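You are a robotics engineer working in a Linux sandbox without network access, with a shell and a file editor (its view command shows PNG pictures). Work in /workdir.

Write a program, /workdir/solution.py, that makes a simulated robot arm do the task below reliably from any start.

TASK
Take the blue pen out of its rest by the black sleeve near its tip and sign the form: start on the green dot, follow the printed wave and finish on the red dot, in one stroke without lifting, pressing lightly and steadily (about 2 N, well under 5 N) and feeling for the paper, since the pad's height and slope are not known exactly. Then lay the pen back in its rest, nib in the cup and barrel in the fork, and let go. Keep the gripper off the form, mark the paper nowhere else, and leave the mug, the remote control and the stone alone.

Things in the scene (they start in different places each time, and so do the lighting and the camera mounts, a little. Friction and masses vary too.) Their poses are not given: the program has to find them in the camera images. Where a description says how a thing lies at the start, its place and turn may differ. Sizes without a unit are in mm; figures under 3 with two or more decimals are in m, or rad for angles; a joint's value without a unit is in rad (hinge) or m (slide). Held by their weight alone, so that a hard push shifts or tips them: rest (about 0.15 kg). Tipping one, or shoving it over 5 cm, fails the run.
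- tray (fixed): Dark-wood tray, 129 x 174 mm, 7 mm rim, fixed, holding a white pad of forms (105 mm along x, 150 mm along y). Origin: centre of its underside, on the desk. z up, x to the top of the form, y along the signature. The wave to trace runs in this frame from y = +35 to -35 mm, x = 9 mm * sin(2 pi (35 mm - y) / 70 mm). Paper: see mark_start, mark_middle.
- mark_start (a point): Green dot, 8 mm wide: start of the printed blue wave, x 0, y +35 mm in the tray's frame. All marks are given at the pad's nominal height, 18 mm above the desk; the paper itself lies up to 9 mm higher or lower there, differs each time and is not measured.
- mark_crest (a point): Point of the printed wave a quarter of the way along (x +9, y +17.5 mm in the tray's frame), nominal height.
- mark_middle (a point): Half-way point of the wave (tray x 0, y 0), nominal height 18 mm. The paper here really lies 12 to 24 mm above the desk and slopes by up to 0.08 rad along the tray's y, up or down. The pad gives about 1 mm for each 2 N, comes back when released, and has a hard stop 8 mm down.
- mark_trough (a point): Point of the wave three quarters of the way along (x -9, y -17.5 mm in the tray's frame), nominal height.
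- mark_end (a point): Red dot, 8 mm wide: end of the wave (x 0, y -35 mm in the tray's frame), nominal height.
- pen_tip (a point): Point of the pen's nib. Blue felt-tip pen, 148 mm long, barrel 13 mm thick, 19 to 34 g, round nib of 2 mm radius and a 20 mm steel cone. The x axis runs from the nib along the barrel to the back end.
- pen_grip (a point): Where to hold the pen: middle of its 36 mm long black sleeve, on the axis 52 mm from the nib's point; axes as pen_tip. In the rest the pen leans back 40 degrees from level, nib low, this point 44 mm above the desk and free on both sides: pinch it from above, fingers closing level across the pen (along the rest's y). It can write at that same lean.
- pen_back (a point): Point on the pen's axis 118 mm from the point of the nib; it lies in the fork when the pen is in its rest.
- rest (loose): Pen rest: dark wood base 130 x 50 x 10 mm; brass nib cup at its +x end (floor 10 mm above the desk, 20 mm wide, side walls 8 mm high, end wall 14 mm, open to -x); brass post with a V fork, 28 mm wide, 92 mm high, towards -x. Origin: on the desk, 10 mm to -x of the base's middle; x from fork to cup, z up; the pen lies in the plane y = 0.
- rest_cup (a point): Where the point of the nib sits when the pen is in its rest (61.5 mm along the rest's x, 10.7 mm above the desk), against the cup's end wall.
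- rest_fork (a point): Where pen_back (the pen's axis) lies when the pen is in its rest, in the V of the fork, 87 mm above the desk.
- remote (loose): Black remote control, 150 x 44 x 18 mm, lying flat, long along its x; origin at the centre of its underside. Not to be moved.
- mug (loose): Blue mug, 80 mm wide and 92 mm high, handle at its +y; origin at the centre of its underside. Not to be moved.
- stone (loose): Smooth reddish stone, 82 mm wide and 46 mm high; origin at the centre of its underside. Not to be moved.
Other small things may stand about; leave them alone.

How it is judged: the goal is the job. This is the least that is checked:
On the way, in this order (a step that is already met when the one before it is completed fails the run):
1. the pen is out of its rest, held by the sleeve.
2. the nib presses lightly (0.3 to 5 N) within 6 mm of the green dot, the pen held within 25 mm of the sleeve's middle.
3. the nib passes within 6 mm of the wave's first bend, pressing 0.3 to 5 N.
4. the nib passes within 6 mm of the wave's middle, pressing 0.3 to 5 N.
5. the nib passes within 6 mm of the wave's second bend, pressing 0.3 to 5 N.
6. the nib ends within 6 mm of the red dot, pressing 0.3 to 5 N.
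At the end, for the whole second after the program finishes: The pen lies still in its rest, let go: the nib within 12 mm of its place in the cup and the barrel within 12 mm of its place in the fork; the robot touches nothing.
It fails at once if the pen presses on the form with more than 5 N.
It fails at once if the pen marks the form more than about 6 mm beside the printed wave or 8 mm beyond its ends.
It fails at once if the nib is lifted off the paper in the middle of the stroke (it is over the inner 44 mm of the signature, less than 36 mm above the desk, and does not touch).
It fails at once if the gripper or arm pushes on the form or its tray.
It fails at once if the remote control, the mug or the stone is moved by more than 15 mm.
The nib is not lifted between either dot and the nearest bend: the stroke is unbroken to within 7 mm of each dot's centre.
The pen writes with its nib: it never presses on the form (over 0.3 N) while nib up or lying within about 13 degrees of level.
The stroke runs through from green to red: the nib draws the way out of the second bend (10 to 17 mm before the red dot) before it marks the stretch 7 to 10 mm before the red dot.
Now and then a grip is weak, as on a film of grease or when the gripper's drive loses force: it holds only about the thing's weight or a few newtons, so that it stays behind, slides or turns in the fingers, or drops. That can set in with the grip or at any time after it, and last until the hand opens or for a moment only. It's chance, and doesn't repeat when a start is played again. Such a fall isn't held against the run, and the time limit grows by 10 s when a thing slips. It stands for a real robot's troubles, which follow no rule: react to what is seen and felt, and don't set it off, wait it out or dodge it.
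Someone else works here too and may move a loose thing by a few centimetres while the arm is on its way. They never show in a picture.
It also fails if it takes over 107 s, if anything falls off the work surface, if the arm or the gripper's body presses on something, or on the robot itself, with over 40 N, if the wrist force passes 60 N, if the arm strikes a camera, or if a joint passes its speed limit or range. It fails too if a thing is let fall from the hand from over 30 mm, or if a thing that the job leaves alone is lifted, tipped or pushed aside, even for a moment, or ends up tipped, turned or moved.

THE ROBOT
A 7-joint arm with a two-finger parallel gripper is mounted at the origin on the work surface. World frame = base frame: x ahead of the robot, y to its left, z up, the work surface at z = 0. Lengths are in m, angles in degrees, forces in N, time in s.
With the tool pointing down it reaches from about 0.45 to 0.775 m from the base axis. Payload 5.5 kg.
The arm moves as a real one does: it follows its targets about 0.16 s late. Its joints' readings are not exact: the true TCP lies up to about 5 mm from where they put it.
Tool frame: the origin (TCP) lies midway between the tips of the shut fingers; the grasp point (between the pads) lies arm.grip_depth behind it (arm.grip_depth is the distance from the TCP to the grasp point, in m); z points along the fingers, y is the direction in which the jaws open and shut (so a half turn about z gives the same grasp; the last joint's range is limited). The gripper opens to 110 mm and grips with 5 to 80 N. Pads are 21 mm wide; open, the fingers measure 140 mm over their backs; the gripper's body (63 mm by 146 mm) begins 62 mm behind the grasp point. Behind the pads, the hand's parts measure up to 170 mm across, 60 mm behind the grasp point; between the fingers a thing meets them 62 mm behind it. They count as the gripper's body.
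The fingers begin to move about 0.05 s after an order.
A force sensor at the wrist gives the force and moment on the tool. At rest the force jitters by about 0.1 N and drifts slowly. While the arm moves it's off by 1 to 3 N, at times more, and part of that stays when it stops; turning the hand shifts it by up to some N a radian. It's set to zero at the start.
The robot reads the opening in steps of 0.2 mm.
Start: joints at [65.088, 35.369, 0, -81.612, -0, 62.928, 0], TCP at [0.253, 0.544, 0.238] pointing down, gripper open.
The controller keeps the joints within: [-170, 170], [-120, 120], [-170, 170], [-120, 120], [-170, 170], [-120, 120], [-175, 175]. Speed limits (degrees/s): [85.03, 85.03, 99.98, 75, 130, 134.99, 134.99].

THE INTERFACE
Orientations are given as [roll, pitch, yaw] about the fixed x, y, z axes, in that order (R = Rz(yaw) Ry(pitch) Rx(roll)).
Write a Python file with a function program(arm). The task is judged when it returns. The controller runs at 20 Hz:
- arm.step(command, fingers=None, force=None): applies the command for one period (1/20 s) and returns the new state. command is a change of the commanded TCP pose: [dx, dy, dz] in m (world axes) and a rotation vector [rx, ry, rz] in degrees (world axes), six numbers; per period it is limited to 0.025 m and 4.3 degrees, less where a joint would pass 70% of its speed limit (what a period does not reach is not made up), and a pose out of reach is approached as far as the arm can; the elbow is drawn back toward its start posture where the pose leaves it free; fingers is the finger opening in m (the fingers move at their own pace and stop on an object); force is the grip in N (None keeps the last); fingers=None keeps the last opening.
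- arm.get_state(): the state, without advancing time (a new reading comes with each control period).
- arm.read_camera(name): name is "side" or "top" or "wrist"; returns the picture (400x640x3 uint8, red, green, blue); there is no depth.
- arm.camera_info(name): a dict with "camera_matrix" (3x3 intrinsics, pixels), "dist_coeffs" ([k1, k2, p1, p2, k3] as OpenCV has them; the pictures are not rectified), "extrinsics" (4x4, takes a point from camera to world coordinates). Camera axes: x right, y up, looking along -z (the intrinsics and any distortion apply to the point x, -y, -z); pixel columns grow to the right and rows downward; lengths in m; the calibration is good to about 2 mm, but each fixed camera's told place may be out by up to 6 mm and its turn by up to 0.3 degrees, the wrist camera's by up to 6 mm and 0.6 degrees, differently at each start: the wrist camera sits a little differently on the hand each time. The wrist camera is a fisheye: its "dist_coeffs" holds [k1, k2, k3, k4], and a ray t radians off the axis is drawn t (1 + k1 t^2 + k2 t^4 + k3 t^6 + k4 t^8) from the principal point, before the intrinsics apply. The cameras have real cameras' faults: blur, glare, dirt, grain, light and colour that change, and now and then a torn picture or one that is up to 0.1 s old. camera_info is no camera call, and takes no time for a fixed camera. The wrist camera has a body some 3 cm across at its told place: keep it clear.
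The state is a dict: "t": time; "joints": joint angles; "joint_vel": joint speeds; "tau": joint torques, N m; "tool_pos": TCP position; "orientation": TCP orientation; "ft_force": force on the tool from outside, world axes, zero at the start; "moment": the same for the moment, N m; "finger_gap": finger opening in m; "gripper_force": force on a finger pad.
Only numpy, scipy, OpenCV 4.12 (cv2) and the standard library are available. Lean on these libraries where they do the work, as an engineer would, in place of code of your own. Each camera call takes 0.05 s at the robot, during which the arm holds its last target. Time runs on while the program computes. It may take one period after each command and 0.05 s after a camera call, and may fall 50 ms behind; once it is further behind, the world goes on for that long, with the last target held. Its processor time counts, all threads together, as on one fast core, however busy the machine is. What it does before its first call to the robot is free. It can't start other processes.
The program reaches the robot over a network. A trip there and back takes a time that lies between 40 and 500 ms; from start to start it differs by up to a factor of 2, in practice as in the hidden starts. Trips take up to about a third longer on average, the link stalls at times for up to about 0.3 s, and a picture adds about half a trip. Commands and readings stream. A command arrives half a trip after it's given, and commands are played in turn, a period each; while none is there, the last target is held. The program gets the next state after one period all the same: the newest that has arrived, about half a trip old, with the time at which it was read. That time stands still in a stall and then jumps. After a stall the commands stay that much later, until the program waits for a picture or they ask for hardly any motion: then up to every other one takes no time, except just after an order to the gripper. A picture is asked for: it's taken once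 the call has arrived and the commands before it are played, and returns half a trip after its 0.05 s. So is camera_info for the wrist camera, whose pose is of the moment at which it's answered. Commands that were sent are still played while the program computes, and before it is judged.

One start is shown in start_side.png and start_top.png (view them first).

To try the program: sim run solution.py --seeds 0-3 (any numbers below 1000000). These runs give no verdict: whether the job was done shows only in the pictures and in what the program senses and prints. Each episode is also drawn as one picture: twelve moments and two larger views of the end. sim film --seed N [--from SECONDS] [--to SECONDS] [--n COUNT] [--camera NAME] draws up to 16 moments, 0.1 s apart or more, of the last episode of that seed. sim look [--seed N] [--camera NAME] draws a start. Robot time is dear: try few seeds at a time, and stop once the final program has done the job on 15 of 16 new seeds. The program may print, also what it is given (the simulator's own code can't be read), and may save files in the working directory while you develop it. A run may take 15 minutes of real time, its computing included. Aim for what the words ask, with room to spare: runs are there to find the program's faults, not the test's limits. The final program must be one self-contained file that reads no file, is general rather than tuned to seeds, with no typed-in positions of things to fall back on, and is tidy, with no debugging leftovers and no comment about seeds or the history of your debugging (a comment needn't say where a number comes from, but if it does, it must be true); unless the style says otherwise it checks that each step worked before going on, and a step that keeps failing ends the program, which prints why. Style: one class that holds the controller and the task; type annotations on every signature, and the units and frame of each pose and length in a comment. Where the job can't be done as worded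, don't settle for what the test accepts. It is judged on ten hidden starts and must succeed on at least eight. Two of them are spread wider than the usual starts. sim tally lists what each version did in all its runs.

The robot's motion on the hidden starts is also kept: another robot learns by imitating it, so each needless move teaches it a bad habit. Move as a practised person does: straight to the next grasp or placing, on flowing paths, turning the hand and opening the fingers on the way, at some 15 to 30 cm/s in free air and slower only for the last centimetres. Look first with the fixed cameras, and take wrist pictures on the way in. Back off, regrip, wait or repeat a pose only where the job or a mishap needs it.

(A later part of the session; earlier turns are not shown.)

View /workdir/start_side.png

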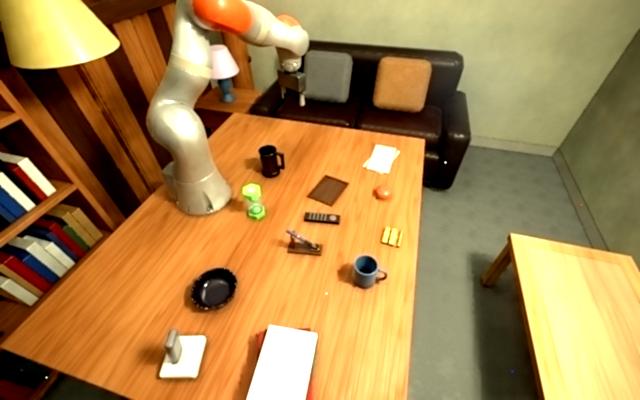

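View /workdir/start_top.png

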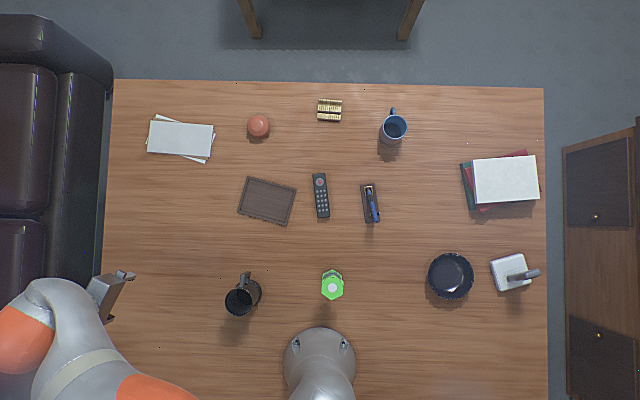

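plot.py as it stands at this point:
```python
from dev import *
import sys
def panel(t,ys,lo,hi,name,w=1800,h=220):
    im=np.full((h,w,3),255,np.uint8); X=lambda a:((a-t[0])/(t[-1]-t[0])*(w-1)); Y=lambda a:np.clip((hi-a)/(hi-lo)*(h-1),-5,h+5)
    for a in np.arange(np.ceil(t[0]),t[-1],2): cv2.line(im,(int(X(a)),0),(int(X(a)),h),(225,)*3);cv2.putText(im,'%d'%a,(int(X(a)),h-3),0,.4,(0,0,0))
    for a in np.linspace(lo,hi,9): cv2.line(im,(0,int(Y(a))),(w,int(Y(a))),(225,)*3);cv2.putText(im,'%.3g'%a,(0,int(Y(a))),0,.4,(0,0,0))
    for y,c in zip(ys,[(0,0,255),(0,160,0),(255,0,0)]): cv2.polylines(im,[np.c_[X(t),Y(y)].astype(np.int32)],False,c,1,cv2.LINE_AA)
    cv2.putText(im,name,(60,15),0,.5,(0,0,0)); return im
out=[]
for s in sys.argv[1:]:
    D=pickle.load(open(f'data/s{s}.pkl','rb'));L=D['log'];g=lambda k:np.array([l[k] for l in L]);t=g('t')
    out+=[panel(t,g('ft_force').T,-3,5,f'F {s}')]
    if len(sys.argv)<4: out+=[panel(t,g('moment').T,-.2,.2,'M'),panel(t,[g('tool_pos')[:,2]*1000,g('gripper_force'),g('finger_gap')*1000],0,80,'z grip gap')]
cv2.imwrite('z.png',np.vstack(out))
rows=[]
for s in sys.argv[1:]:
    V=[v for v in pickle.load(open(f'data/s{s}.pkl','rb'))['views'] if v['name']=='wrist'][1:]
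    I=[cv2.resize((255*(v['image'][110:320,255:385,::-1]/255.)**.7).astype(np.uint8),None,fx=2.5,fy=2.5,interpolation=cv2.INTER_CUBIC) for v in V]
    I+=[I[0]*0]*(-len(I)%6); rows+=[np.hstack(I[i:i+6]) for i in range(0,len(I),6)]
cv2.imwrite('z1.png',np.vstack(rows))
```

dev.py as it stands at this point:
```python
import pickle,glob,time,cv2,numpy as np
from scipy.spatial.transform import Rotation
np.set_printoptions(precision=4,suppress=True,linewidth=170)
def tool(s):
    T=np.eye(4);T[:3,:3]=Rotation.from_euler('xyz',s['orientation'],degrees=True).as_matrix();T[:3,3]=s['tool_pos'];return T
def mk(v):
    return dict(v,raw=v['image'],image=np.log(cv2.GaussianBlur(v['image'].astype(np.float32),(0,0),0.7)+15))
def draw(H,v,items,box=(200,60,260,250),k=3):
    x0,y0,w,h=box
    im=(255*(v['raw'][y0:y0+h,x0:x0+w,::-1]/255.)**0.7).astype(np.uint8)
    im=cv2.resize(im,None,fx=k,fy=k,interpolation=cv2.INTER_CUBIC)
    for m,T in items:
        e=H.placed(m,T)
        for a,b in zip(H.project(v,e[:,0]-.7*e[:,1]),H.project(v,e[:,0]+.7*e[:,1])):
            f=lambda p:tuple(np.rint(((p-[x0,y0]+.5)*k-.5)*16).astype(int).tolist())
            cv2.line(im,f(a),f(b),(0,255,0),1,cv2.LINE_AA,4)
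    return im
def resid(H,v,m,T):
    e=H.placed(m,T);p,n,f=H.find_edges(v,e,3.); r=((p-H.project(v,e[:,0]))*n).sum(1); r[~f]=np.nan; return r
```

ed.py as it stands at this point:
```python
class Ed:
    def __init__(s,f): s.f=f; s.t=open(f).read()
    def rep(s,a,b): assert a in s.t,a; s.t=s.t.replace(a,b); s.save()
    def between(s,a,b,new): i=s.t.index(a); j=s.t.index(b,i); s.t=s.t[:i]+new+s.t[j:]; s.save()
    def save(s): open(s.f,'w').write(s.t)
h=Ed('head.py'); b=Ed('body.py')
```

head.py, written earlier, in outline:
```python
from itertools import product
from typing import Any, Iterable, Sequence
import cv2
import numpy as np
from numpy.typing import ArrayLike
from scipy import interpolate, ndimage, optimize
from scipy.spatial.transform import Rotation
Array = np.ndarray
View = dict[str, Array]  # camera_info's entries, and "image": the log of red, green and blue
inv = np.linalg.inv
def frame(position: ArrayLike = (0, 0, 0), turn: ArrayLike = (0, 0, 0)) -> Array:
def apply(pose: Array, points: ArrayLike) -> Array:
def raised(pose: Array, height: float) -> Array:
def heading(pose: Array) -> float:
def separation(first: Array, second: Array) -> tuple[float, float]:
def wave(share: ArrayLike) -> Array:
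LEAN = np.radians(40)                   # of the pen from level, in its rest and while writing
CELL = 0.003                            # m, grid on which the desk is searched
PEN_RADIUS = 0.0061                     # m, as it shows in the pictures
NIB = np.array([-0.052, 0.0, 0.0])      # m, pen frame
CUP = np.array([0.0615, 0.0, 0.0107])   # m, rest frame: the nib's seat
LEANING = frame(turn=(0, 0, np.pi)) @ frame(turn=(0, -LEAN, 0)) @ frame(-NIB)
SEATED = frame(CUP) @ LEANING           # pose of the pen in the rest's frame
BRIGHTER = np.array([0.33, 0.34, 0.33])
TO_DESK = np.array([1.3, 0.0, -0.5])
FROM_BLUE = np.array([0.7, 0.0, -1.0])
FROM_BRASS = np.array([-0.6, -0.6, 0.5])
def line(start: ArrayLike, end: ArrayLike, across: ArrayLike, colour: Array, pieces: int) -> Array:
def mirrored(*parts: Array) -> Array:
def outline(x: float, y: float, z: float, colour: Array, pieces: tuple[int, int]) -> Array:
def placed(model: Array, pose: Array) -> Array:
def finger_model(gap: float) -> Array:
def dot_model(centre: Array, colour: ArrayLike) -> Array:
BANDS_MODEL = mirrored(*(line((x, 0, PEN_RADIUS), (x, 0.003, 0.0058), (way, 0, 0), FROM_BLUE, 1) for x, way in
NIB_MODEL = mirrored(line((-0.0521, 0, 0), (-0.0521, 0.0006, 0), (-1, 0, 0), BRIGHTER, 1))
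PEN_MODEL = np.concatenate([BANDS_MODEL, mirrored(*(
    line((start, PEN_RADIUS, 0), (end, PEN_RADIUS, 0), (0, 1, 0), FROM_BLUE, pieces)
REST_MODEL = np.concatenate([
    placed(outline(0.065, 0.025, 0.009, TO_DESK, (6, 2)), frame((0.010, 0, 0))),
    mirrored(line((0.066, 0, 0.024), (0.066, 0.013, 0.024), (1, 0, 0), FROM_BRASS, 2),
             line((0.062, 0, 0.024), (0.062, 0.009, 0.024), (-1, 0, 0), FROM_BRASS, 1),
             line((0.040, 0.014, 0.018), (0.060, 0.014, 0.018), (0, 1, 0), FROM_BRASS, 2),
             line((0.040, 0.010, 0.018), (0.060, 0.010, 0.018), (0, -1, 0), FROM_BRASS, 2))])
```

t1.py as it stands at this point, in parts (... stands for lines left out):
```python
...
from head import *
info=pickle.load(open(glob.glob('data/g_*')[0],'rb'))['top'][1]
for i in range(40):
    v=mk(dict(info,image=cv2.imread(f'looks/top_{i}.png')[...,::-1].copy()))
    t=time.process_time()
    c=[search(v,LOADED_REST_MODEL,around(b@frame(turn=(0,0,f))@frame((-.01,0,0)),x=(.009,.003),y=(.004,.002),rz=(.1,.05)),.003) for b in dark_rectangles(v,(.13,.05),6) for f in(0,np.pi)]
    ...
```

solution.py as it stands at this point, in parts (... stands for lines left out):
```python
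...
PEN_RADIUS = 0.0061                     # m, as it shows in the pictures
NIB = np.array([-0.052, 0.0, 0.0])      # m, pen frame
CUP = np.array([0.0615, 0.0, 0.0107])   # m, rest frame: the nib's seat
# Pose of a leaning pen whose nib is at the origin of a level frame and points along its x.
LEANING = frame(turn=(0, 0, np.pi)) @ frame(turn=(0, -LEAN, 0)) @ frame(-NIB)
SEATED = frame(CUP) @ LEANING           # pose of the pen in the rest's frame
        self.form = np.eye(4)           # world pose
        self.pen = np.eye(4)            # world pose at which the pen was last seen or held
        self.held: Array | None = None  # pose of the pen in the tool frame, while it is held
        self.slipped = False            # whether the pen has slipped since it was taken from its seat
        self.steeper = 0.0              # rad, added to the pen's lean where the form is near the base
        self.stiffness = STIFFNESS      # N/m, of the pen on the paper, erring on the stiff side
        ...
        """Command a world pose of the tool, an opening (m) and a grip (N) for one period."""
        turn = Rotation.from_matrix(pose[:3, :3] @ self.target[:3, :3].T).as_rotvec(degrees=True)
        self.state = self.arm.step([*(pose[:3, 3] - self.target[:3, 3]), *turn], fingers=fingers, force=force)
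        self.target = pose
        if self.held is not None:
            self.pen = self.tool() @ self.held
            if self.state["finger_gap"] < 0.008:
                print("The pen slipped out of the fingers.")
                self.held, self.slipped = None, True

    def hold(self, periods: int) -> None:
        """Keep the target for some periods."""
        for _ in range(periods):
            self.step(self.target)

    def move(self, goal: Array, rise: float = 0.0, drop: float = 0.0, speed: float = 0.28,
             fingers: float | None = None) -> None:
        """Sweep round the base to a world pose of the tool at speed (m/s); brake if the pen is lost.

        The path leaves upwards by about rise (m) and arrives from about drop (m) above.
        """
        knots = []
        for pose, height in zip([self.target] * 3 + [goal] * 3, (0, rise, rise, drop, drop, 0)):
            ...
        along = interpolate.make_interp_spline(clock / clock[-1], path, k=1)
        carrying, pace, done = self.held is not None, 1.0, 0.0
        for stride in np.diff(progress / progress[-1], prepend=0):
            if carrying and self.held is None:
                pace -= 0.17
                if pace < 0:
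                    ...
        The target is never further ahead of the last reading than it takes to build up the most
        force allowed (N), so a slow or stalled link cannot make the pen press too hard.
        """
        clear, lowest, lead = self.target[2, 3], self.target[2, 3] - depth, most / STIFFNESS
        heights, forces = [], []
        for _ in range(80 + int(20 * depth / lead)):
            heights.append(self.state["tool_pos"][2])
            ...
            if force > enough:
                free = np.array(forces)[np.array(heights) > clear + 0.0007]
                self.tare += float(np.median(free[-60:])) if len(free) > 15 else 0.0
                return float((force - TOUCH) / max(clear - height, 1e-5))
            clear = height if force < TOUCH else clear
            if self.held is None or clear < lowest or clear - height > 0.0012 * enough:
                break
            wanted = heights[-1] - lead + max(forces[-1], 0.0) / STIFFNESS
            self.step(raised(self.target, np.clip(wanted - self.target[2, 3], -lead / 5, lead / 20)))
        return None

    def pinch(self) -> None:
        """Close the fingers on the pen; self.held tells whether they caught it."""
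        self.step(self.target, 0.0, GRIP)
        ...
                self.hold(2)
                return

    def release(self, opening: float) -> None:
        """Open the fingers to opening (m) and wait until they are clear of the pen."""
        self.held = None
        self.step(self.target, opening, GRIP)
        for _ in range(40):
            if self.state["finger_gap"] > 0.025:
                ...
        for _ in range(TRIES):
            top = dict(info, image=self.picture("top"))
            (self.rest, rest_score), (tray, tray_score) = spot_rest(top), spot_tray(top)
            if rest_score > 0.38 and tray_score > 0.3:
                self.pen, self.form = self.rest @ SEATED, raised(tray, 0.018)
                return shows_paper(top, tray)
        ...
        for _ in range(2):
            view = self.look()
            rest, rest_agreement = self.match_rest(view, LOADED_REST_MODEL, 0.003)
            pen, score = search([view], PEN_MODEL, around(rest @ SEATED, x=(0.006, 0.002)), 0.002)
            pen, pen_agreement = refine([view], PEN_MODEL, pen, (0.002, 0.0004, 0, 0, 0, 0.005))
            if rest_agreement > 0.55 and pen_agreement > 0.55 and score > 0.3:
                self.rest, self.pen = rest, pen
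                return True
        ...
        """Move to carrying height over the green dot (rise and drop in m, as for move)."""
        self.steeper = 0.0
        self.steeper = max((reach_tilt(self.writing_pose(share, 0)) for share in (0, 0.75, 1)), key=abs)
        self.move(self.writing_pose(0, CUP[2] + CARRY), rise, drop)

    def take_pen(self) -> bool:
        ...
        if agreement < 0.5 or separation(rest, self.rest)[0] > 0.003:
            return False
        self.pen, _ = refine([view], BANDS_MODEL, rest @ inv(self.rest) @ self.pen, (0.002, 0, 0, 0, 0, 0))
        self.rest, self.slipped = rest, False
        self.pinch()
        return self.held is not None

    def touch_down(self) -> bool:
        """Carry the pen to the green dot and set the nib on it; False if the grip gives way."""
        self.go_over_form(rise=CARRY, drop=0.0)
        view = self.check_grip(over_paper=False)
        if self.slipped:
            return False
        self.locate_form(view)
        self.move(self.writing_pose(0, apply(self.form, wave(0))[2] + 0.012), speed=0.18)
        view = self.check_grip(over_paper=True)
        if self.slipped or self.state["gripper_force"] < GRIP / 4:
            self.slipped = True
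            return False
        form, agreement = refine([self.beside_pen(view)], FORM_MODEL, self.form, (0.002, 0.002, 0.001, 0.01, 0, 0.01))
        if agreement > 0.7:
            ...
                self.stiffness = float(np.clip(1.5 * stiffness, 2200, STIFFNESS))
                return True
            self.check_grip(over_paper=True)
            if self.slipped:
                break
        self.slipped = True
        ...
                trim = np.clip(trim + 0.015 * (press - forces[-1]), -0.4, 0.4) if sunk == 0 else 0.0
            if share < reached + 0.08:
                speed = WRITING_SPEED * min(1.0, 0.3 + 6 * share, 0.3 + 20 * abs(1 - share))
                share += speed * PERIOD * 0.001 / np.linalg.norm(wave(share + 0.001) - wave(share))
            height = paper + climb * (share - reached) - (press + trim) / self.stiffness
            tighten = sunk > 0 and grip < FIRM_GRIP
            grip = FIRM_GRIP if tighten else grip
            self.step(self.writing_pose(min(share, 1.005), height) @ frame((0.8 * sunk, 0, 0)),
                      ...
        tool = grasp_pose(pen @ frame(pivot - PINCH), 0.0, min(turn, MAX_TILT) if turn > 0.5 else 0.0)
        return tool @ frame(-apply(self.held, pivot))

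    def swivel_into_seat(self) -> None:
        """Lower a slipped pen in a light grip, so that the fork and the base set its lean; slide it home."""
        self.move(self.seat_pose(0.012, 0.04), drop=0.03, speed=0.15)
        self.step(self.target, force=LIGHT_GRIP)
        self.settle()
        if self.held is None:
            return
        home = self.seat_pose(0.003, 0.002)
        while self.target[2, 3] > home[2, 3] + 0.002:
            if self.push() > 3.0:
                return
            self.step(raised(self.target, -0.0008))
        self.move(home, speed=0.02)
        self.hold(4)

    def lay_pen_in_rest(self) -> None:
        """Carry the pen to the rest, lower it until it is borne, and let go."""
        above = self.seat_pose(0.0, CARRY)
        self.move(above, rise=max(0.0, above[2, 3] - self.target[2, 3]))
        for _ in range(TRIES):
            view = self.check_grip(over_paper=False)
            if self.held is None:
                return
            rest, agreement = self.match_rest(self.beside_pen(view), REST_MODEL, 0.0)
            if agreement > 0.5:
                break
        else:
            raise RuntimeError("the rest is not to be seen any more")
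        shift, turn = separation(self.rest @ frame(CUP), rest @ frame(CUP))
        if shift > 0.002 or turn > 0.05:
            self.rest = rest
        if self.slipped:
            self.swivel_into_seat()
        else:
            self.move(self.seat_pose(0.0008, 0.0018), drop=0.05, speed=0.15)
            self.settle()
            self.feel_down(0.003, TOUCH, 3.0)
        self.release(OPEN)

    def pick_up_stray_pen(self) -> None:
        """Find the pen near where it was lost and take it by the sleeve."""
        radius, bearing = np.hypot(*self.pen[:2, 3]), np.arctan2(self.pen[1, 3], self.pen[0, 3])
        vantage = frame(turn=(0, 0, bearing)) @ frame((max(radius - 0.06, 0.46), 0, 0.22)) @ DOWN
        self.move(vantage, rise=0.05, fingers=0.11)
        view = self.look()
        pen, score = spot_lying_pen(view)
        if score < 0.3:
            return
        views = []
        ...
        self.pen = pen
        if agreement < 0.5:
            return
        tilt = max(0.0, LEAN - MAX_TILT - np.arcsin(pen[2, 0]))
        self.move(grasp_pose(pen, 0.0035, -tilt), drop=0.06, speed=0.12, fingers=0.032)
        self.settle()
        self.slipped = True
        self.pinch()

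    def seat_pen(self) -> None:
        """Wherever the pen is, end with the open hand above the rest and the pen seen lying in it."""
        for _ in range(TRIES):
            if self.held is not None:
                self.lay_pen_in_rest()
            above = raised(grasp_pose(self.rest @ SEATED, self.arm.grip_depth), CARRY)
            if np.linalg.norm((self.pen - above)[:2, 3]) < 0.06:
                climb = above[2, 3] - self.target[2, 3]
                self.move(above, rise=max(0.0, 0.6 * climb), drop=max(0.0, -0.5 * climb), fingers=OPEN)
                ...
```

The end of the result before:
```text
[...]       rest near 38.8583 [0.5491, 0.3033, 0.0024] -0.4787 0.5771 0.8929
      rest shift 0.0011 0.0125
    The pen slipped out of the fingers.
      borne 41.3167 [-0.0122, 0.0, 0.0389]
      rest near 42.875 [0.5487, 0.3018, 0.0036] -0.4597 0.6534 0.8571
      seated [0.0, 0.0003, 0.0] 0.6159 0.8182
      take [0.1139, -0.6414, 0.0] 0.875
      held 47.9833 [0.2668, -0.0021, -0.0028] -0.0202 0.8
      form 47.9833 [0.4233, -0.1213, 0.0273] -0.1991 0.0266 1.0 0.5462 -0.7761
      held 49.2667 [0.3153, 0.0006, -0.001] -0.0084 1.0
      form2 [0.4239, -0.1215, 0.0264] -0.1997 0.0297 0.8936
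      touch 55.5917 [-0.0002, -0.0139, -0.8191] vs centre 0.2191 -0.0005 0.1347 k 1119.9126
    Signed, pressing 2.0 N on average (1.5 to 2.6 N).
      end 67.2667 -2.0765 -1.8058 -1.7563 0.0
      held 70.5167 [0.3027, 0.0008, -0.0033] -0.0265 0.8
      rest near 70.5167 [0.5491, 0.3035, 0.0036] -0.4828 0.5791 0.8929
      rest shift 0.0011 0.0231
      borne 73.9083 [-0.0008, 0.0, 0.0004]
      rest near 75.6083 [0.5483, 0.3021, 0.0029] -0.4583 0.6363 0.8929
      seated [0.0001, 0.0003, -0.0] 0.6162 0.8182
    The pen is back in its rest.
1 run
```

```bash
cd /workdir; python3 plot.py 11 12; cp z.png z2.png; python3 plot.py 12; cp data/s12.pkl data/sc12.pkl; cp data/s11.pkl data/sc11.pkl; python3 - <<'E'
from dev import *
L=pickle.load(open('data/s12.pkl','rb'))['log']
for l in L:
    if 25<l['t']<26.7 or 40<l['t']<41.3: print(l['t'],l['tool_pos'],l['finger_gap'],round(l['gripper_force'],2),l['ft_force'].round(1),l['fingers'])
E
```

View /workdir/z2.png

View /workdir/z1.png

```text
25.0167 [0.5658 0.2933 0.0359] 0.03444 0.0 [-0.1  0.4  0.5] None
25.0417 [0.5658 0.2933 0.0359] 0.024436 0.0 [-0.1  0.3  0.5] None
25.075 [0.5658 0.2933 0.0359] 0.012628 11.88 [-0.4  0.3  0.6] None
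25.15 [0.5658 0.2934 0.0359] 0.0123 40.0 [-0.3  0.4  0.5] None
25.225 [0.5658 0.2934 0.0359] 0.0123 40.0 [-0.3  0.4  0.6] None
25.25 [0.5658 0.2934 0.0359] 0.0123 40.0 [-0.3  0.5  0.6] None
25.2917 [0.5658 0.2934 0.0359] 0.012628 12.6 [-0.1  0.6  0.5] None
25.3417 [0.5658 0.2933 0.0359] 0.012956 2.26 [-0.2  0.6  0.5] None
25.4167 [0.5658 0.2934 0.0359] 0.012956 0.75 [-0.1  0.6  0.5] None
25.45 [0.5658 0.2934 0.0359] 0.012956 0.73 [-0.2  0.6  0.6] None
25.5167 [0.5658 0.2933 0.0359] 0.012956 0.72 [-0.2  0.5  0.4] None
25.575 [0.5658 0.2933 0.0361] 0.012956 0.72 [0.  0.6 0.4] None
25.6167 [0.5658 0.2933 0.0364] 0.012956 0.72 [-0.1  0.7 -0.1] None
25.675 [0.5657 0.2933 0.0377] 0.012956 0.72 [-0.5  0.9 -0.3] None
25.725 [0.5657 0.2932 0.0399] 0.012956 0.72 [-0.1  0.6 -1.4] None
25.7667 [0.5657 0.2931 0.0431] 0.012956 0.72 [-0.4  0.2 -2.2] None
25.8167 [0.5656 0.293  0.0485] 0.012956 0.72 [-0.7  0.9 -1.9] None
25.875 [0.5656 0.292  0.0573] 0.012464 0.49 [-0.4  1.4 -1.4] None
25.9167 [0.5657 0.2902 0.0648] 0.006888 0.0 [-0.5  3.2 -0.5] None
25.9583 [0.5658 0.2868 0.0728] 0.002788 0.0 [-0.4  3.2  0.2] None
26.0 [0.5659 0.2817 0.0808] 0.001148 0.0 [0.1 2.9 0.5] None
26.0667 [0.5658 0.2699 0.0918] 0.000492 0.0 [0.  2.6 0.9] None
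26.125 [0.5653 0.257  0.0995] 0.000492 0.0 [1.1 1.  1.5] None
26.1667 [0.5647 0.2469 0.1039] 0.000492 0.0 [1.2 0.8 1.3] None
26.2 [0.5641 0.2384 0.1069] 0.000492 0.0 [1.1 0.2 1.6] None
26.2583 [0.5628 0.2241 0.1111] 0.000492 0.0 [0.  0.1 1.4] None
26.2917 [0.5619 0.2165 0.113 ] 0.000492 0.0 [ 0.1 -0.2  1.5] None
26.3417 [0.5605 0.2064 0.1151] 0.000492 0.0 [-1.6 -0.8  1. ] None
40.05 [0.5552 0.2981 0.0851] 0.012792 5.0 [-0.4  0.3 -0.2] None
40.1083 [0.5553 0.2982 0.085 ] 0.012792 5.0 [-0.6  0.3  0. ] None
40.15 [0.5553 0.2982 0.085 ] 0.012792 5.0 [-0.4  0.3  0.1] None
40.2 [0.5553 0.2982 0.085 ] 0.012792 5.0 [-0.4  0.3  0.2] None
40.2667 [0.5553 0.2982 0.0849] 0.012792 5.0 [-0.5  0.3  0. ] None
40.3083 [0.5553 0.2982 0.085 ] 0.012792 5.0 [-0.4  0.3  0.1] None
40.3417 [0.5553 0.2982 0.0849] 0.012792 5.0 [-0.5  0.2  0.1] None
40.3917 [0.5553 0.2982 0.0849] 0.012792 5.0 [-0.4  0.2 -0.1] None
40.4583 [0.5553 0.2982 0.0849] 0.012792 3.24 [-0.4  0.2  0. ] None
40.5083 [0.5553 0.2982 0.0848] 0.012792 2.66 [-0.4  0.2  0.3] None
40.5583 [0.5553 0.2982 0.0845] 0.0123 2.66 [-0.1  0.   1.3] None
40.5917 [0.5553 0.2982 0.0842] 0.006888 0.0 [-0.4  0.3  0.8] None
40.6417 [0.5553 0.2982 0.0836] 0.002296 0.0 [-0.5  0.3  0.7] None
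40.6667 [0.5553 0.2982 0.0832] 0.001476 0.0 [-0.4  0.4  0.5] None
40.7583 [0.5553 0.2982 0.0818] 0.000492 0.0 [-0.3  0.4  0.3] None
40.7833 [0.5553 0.2982 0.0815] 0.000492 0.0 [-0.2  0.4  0.2] None
40.8333 [0.5553 0.2982 0.0807] 0.000492 0.0 [-0.3  0.8  0.2] None
40.9 [0.5553 0.2982 0.0796] 0.000492 0.0 [-0.4  0.9  0.4] None
40.9417 [0.5553 0.2982 0.0789] 0.000492 0.0 [-0.4  0.6  0.3] None
41.0167 [0.5553 0.2982 0.0778] 0.000492 0.0 [-0.3  0.6  0.4] None
41.0667 [0.5553 0.2982 0.0769] 0.000492 0.0 [-0.2  0.6  0.3] None
41.1083 [0.5553 0.2982 0.0763] 0.000492 0.0 [-0.5  0.4  0.2] None
41.1583 [0.5553 0.2982 0.0755] 0.000492 0.0 [-0.3  0.3  0.4] None
41.2083 [0.5553 0.2982 0.0747] 0.000492 0.12 [-0.2  0.2  0.4] None
41.2583 [0.5553 0.2982 0.0739] 0.000492 0.68 [-0.3  0.3  2.2] None
```

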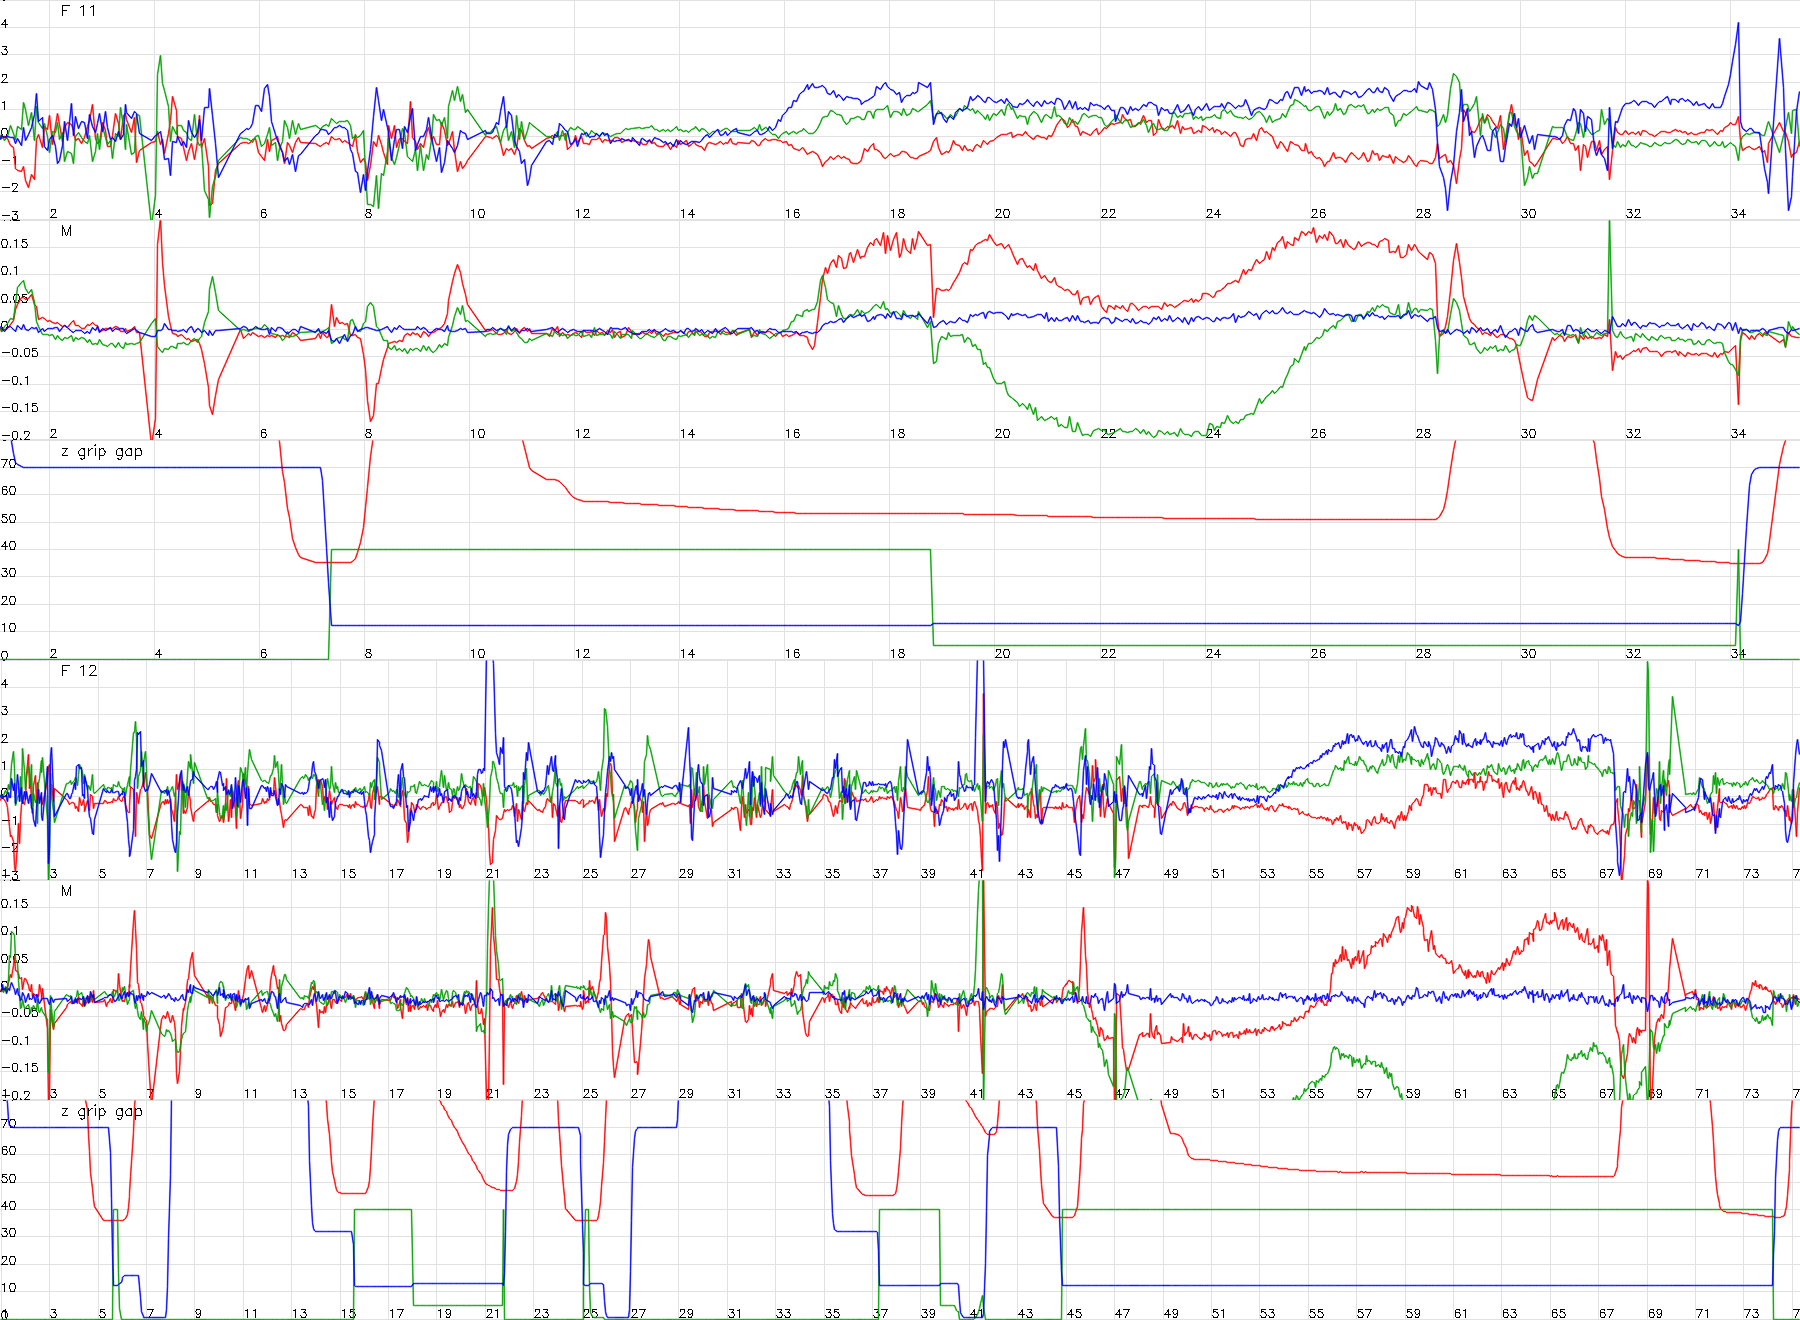

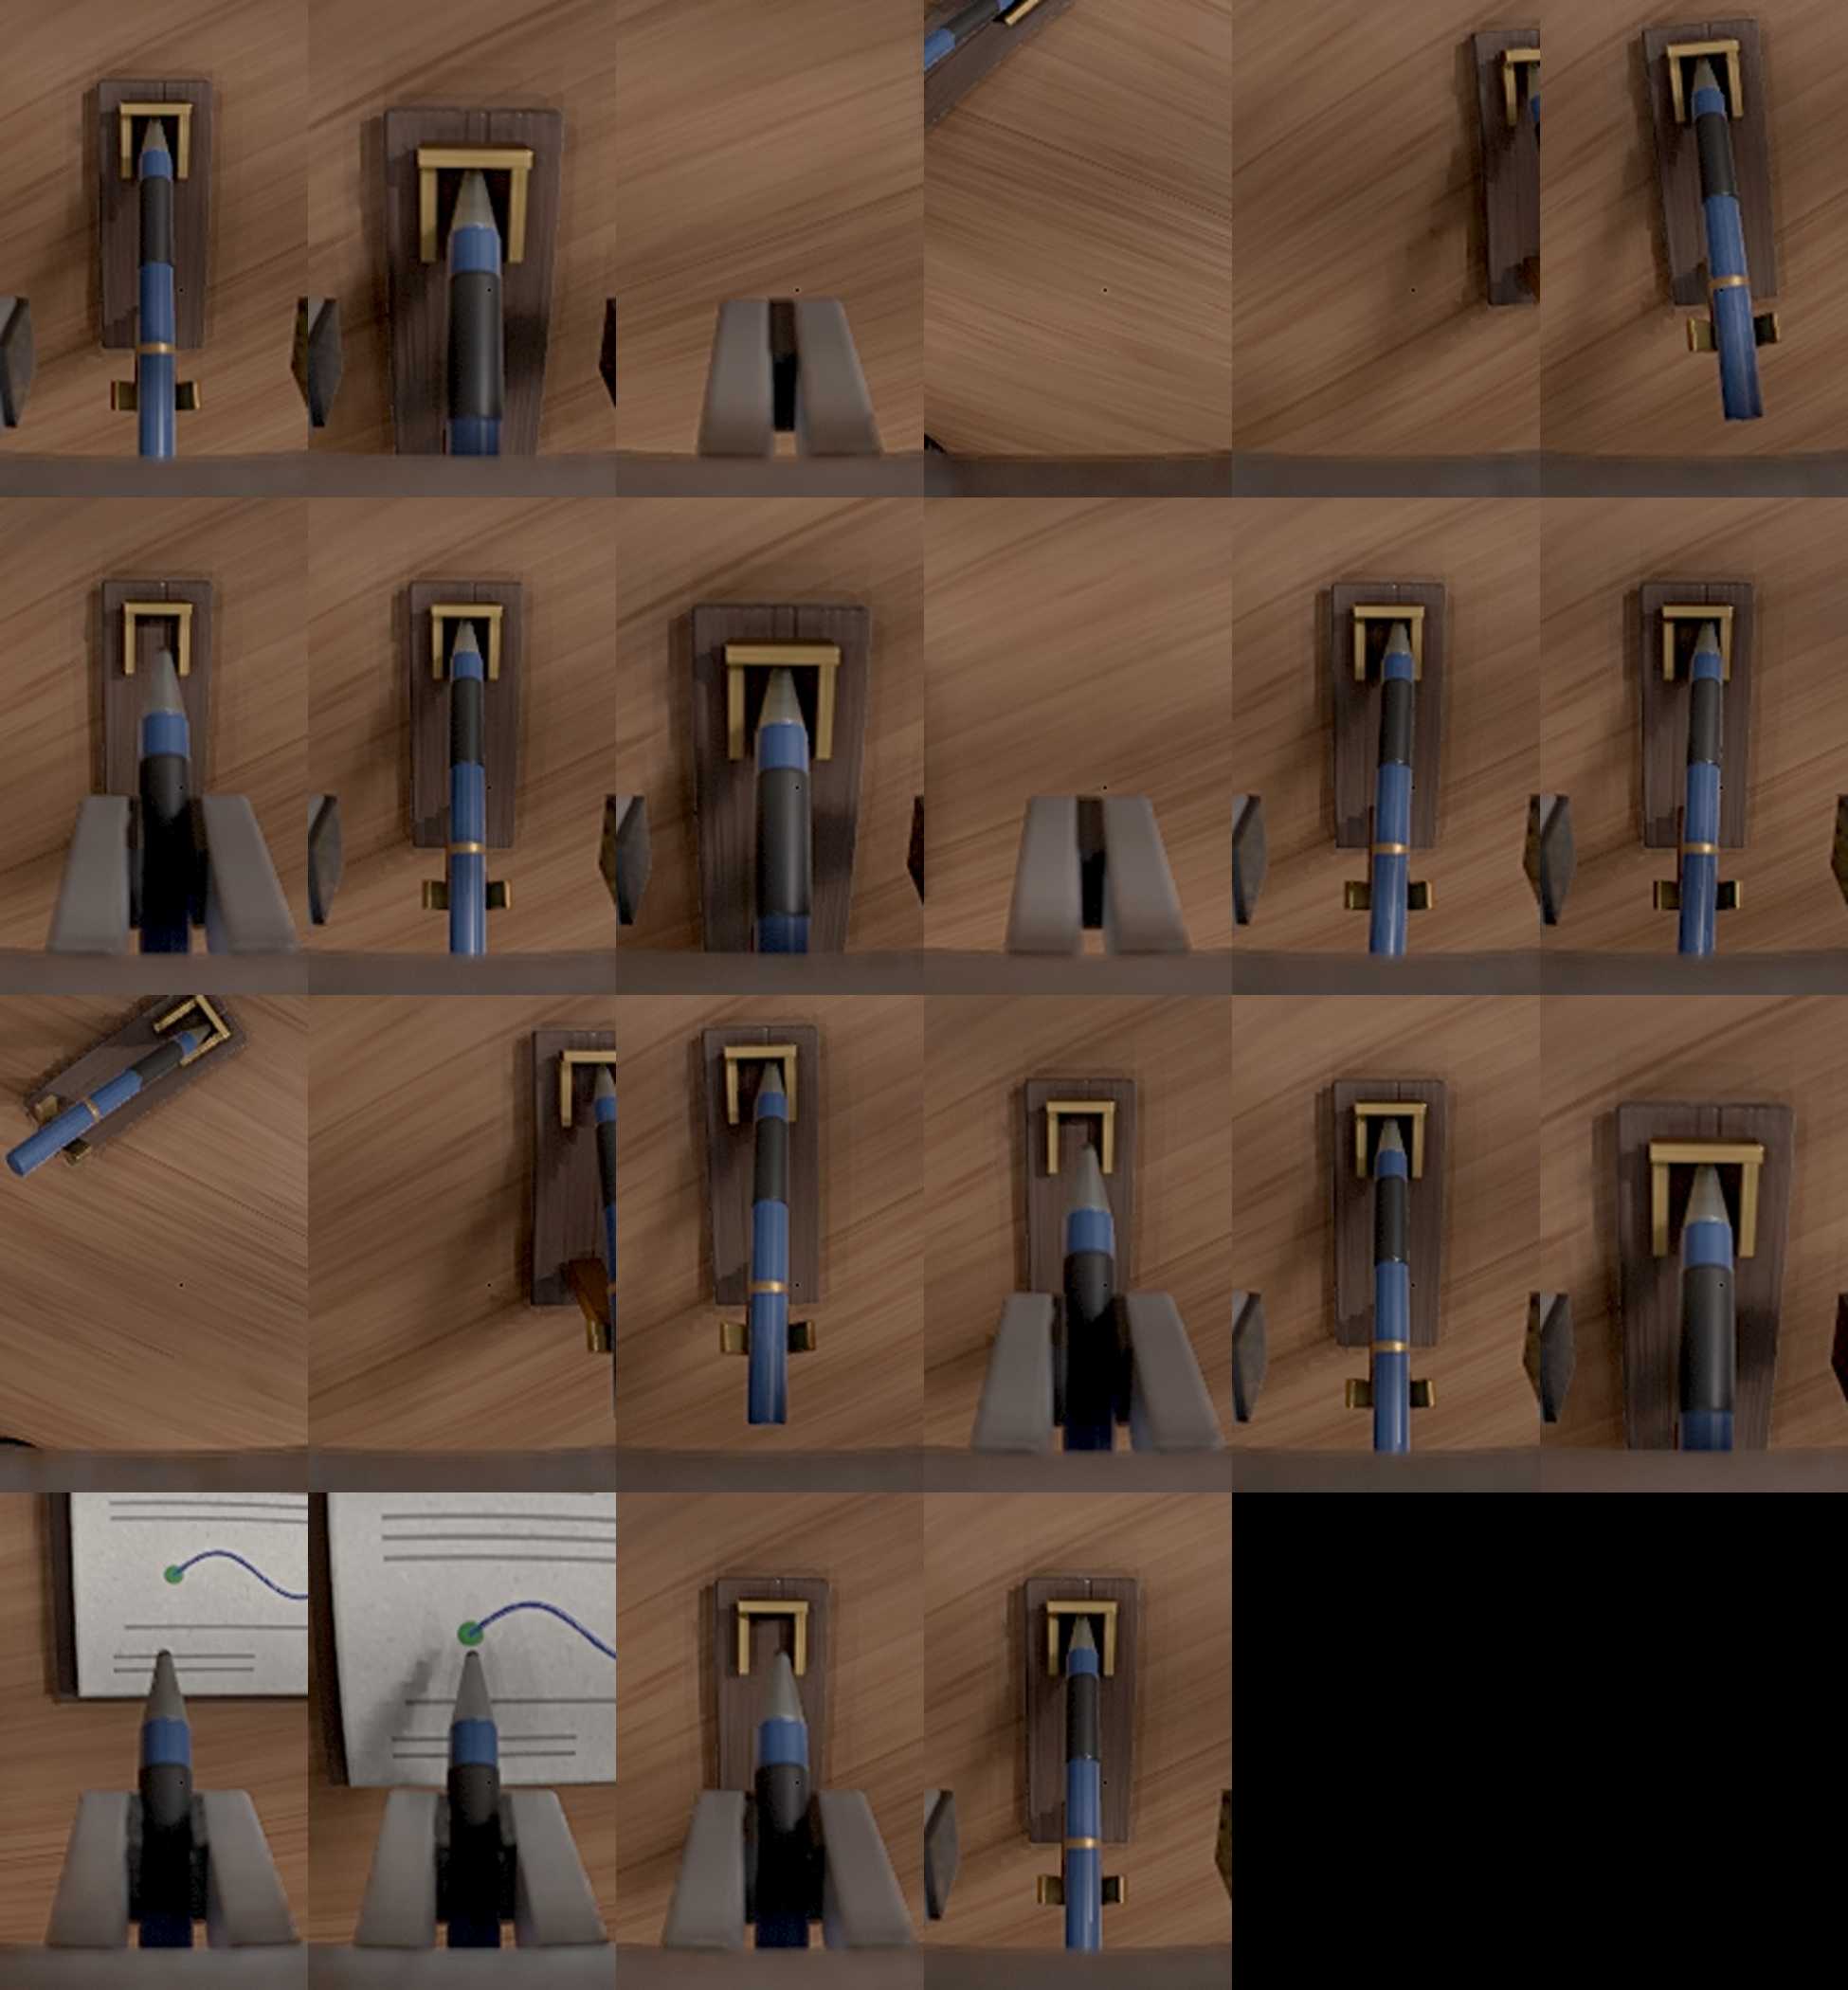

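```bash
cd /workdir; python3 - <<'E'
from ed import *
# grip supervision
b.rep('''        self.target = pose
        if self.held''','''        self.target = pose
        if self.held''')
b.rep('''                self.held, self.slipped = None, True
''','''                self.held, self.slipped = None, True
            elif self.state["gripper_force"] < GRIP / 4 and not self.slipped:
                print("The grip has gone weak.")
                self.slipped = True
''')
b.rep("# whether the pen has slipped since it was taken from its seat","# whether the grip has given way since the pen was taken\n        self.doubt = 0.0                # m, how far the nib's place in the hand may be out")
b.rep('''             fingers: float | None = None) -> None:
        """Sweep round the base to a world pose of the tool at speed (m/s); brake if the pen is lost.

        The path leaves upwards by about rise (m) and arrives from about drop (m) above.
''','''             fingers: float | None = None, firm: bool = False) -> None:
        """Sweep round the base to a world pose of the tool at speed (m/s), opening to fingers (m).

        The path leaves upwards by about rise (m) and arrives from about drop (m) above. The arm
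        brakes early if the pen is lost, or if the move needs a firm grip and that gives way.
''')
b.rep("if carrying and self.held is None:","if carrying and (self.held is None or (firm and self.slipped)):")
b.rep("CUP[2] + CARRY), rise, drop)","CUP[2] + CARRY), rise, drop, firm=True)")
b.rep("+ 0.012), speed=0.18)","+ 0.012), speed=0.18, firm=True)")
b.rep('''        if self.slipped or self.state["gripper_force"] < GRIP / 4:
            self.slipped = True
''','''        if self.slipped:
''')
b.rep('''        self.go_over_form(rise=CARRY, drop=0.0)
''','''        self.go_over_form(rise=CARRY, drop=0.0)
        if self.slipped:
            return False
''')
b.rep("if self.held is None or clear < lowest","if self.slipped or clear < lowest")
b.rep("return float((force - TOUCH) / max(clear - height, 1e-5))","return float((force - enough / 2) / max(halfway - height, 1e-5))")
b.rep("            clear = height if force < TOUCH else clear\n","            clear = height if force < TOUCH else clear\n            halfway = height if force < enough / 2 else halfway\n")
b.rep("        clear, lowest, lead = self.target[2, 3], self.target[2, 3] - depth, most / STIFFNESS\n","        clear = halfway = self.target[2, 3]     # m, last world heights with no touch and with half the force\n        lowest, lead = clear - depth, most / STIFFNESS\n")
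b.between("    def pinch(","    def release",'''    def pinch(self, doubt: float) -> None:
        """Close the fingers on the pen, seen to within doubt (m); self.held tells if they caught it."""
        self.step(self.target, 0.0, GRIP)
        for _ in range(40):
            if self.state["finger_gap"] < 0.016:
                break
            self.hold(1)
        else:
            self.release(self.state["finger_gap"] + 0.015)
            return
        self.hold(4)
        # The pads centre the pen and square it up, so only its pitch and place between them remain.
        seen, usual = inv(self.tool()) @ self.pen, self.usual_hold
        pitch = np.arctan2(usual[2, 0], usual[0, 0]) - np.arctan2(seen[2, 0], seen[0, 0])
        for _ in range(8):
            if self.state["gripper_force"] > GRIP / 2:
                break
            self.hold(1)
        self.held = frame(seen[:3, 3] * (1, 0, 1), (0, pitch, 0)) @ frame(-usual[:3, 3]) @ usual
        self.slipped, self.doubt = False, doubt
        self.hold(1)

''')
b.rep("self.step(self.target, opening, GRIP)","self.step(self.target, opening)")
b.rep('''        self.rest, self.slipped = rest, False
        self.pinch()
        return self.held is not None''','''        self.rest = rest
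        self.pinch(doubt=0.0018)
        return self.held is not None and not self.slipped''')
b.between("            pen, score = search([view], PEN_MODEL, around(rest @ SEATED","            pen, pen_agreement",'''            # The nib has some play in the cup, about the fork.
            seats = ((swing, rest @ frame(FORK, (0, 0, swing)) @ frame(-FORK) @ SEATED) for swing in np.arange(-3, 4) / 45)
            matches = ((swing, *search([view], PEN_MODEL, around(seat, x=(0.006, 0.001)), 0.001)) for swing, seat in seats)
            pen, score = best_of((pose, score - abs(swing)) for swing, pose, score in matches)
''')
b.rep("pen_agreement > 0.55 and score > 0.3","pen_agreement > 0.5 and score > 0.2")
h.rep("# Pose of a leaning","FORK = np.array([-0.029, 0.0, 0.087])   # m, rest frame: where the pen's axis lies in the fork\n# Pose of a leaning")
b.rep("rest_score > 0.38","rest_score > 0.3")
# stroke
b.rep("                share += speed *","                speed *= np.clip(self.push() / 0.7, 0.3, 1.0)\n                share += speed *")
b.rep("tighten = sunk > 0 and grip < FIRM_GRIP","self.slipped |= sunk > 0\n            tighten = self.slipped and grip < FIRM_GRIP")
b.between("    def swivel_into_seat","    def pick_up",'''    def swivel_into_seat(self) -> None:
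        """Lower a slipped pen in a light grip, so that the fork and the base set its lean; slide it home."""
        home, over = self.seat_pose(0.003, 0.003), self.seat_pose(0.012, 0.04)
        if self.target[2, 3] > over[2, 3]:
            self.move(over, drop=0.02, speed=0.15)
            self.step(self.target, force=LIGHT_GRIP if self.state["gripper_force"] > GRIP / 2 else None)
            self.settle()
            while self.held is not None and self.target[2, 3] > home[2, 3] + 0.004:
                if self.push() > 3.0:
                    return
                self.step(raised(self.target, -0.0008))
        if self.held is not None and self.target[2, 3] > home[2, 3]:
            self.move(home, speed=0.025)
            self.hold(4)

    def return_to_rest(self) -> None:
        """Carry the pen to above the rest, and check the grip and where the rest is now."""
        above = self.seat_pose(0.0, CARRY)
        self.move(above, rise=max(0.0, above[2, 3] - self.target[2, 3]))
        for _ in range(TRIES):
            view = self.check_grip(over_paper=False)
            if self.held is None:
                return
            rest, agreement = self.match_rest(self.beside_pen(view), REST_MODEL, 0.0)
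            if agreement > 0.5:
                shift, turn = separation(self.rest @ frame(CUP), rest @ frame(CUP))
                dbg('rest shift', shift, turn)
                if shift > 0.002 or turn > 0.05:
                    self.rest = rest
                return
        raise RuntimeError("the rest is not to be seen any more")

    def lay_pen_in_rest(self) -> None:
        """Carry the pen to the rest, lower it until it is borne, and let go."""
        distance, angle = separation(self.target, self.seat_pose(0.0, 0.0))
        if distance > 0.03 or angle > 0.1:
            self.return_to_rest()
        if self.held is not None and not self.slipped:
            self.move(self.seat_pose(self.doubt / 2, self.doubt), drop=0.05, speed=0.15)
            self.settle()
            self.feel_down(1.7 * self.doubt, TOUCH, 3.0)
        elif self.held is not None:
            self.swivel_into_seat()
        dbg('borne', self.state['t'], apply(inv(self.rest)@self.pen,NIB)-CUP)
        self.release(OPEN)

''')
b.between("        tilt = max(0.0, LEAN - MAX_TILT","    def seat_pen",'''        lean = np.arcsin(pen[2, 0])
        if abs(lean - LEAN) < 0.08 and separation(pen, self.rest @ SEATED)[0] > 0.02:
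            # Only the rest holds the pen at this lean, so this is where the rest now stands.
            self.rest = frame(apply(pen, NIB), (0, 0, heading(pen) + np.pi)) @ frame(-CUP)
            return
        # Fingertips only, unless the pen's lean leaves room under the sleeve.
        depth = np.clip(0.025 * np.sin(lean), 0.004, self.arm.grip_depth)
        self.move(grasp_pose(pen, depth, min(0.0, lean + MAX_TILT - LEAN)), drop=0.06, speed=0.12, fingers=0.032)
        self.settle()
        self.pinch(doubt=0.008)

''')
b.rep("if np.linalg.norm((self.pen - above)[:2, 3]) < 0.06:","if np.linalg.norm((self.pen - above)[:2, 3]) < 0.1:")
E
cat > t1.py <<'E'
from dev import *
from head import *
info=pickle.load(open(glob.glob('data/g_*')[0],'rb'))['top'][1]
ims=[(i,info,cv2.imread(f'looks/top_{i}.png')[...,::-1].copy()) for i in range(40)]
D=pickle.load(open('data/s11.pkl','rb')); ims+=[('r11',D['info']['top'],D['views'][0]['image'])]
for f in (0,.75):
  out=[]
  for i,inf,im in ims:
    im=cv2.GaussianBlur(im.astype(np.float32),(0,0),.7)
    veil=cv2.blur(cv2.erode(im.min(2),np.ones((41,41))),(41,41))
    v=dict(inf,image=np.log(im-f*veil[...,None]+15))
    c=[search([v],LOADED_REST_MODEL,around(b@frame(turn=(0,0,t))@frame((-.01,0,0)),x=(.009,.003),y=(.004,.002),rz=(.1,.05)),.003) for b in dark_rectangles(v,(.13,.05),6) for t in(0,np.pi)]
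    c.sort(key=lambda c:-c[1]); T,s=spot_tray(v)
    out.append((round(c[0][1]-c[1][1],2),round(c[0][1],2),i,round(s,2),shows_paper(v,T)))
  print(sorted(out,key=lambda o:o[0])[:6],min(o[3] for o in out),[o[2] for o in out if not o[4]])
E
python3 t1.py
```

```text
[(0.09, 0.37, 'r11', 0.68, True), (0.19, 0.48, 11, 0.7, True), (0.27, 0.61, 7, 0.66, True), (0.27, 0.58, 37, 0.59, False), (0.27, 0.53, 39, 0.54, True), (0.28, 0.59, 13, 0.63, True)] 0.53 [8, 14, 18, 23, 26, 30, 37]
[(0.2, 0.56, 'r11', 0.78, True), (0.25, 0.62, 37, 0.66, False), (0.28, 0.64, 7, 0.68, True), (0.28, 0.63, 11, 0.78, True), (0.28, 0.64, 13, 0.68, True), (0.31, 0.69, 8, 0.62, False)] 0.61 [8, 14, 18, 23, 26, 30, 37]
```

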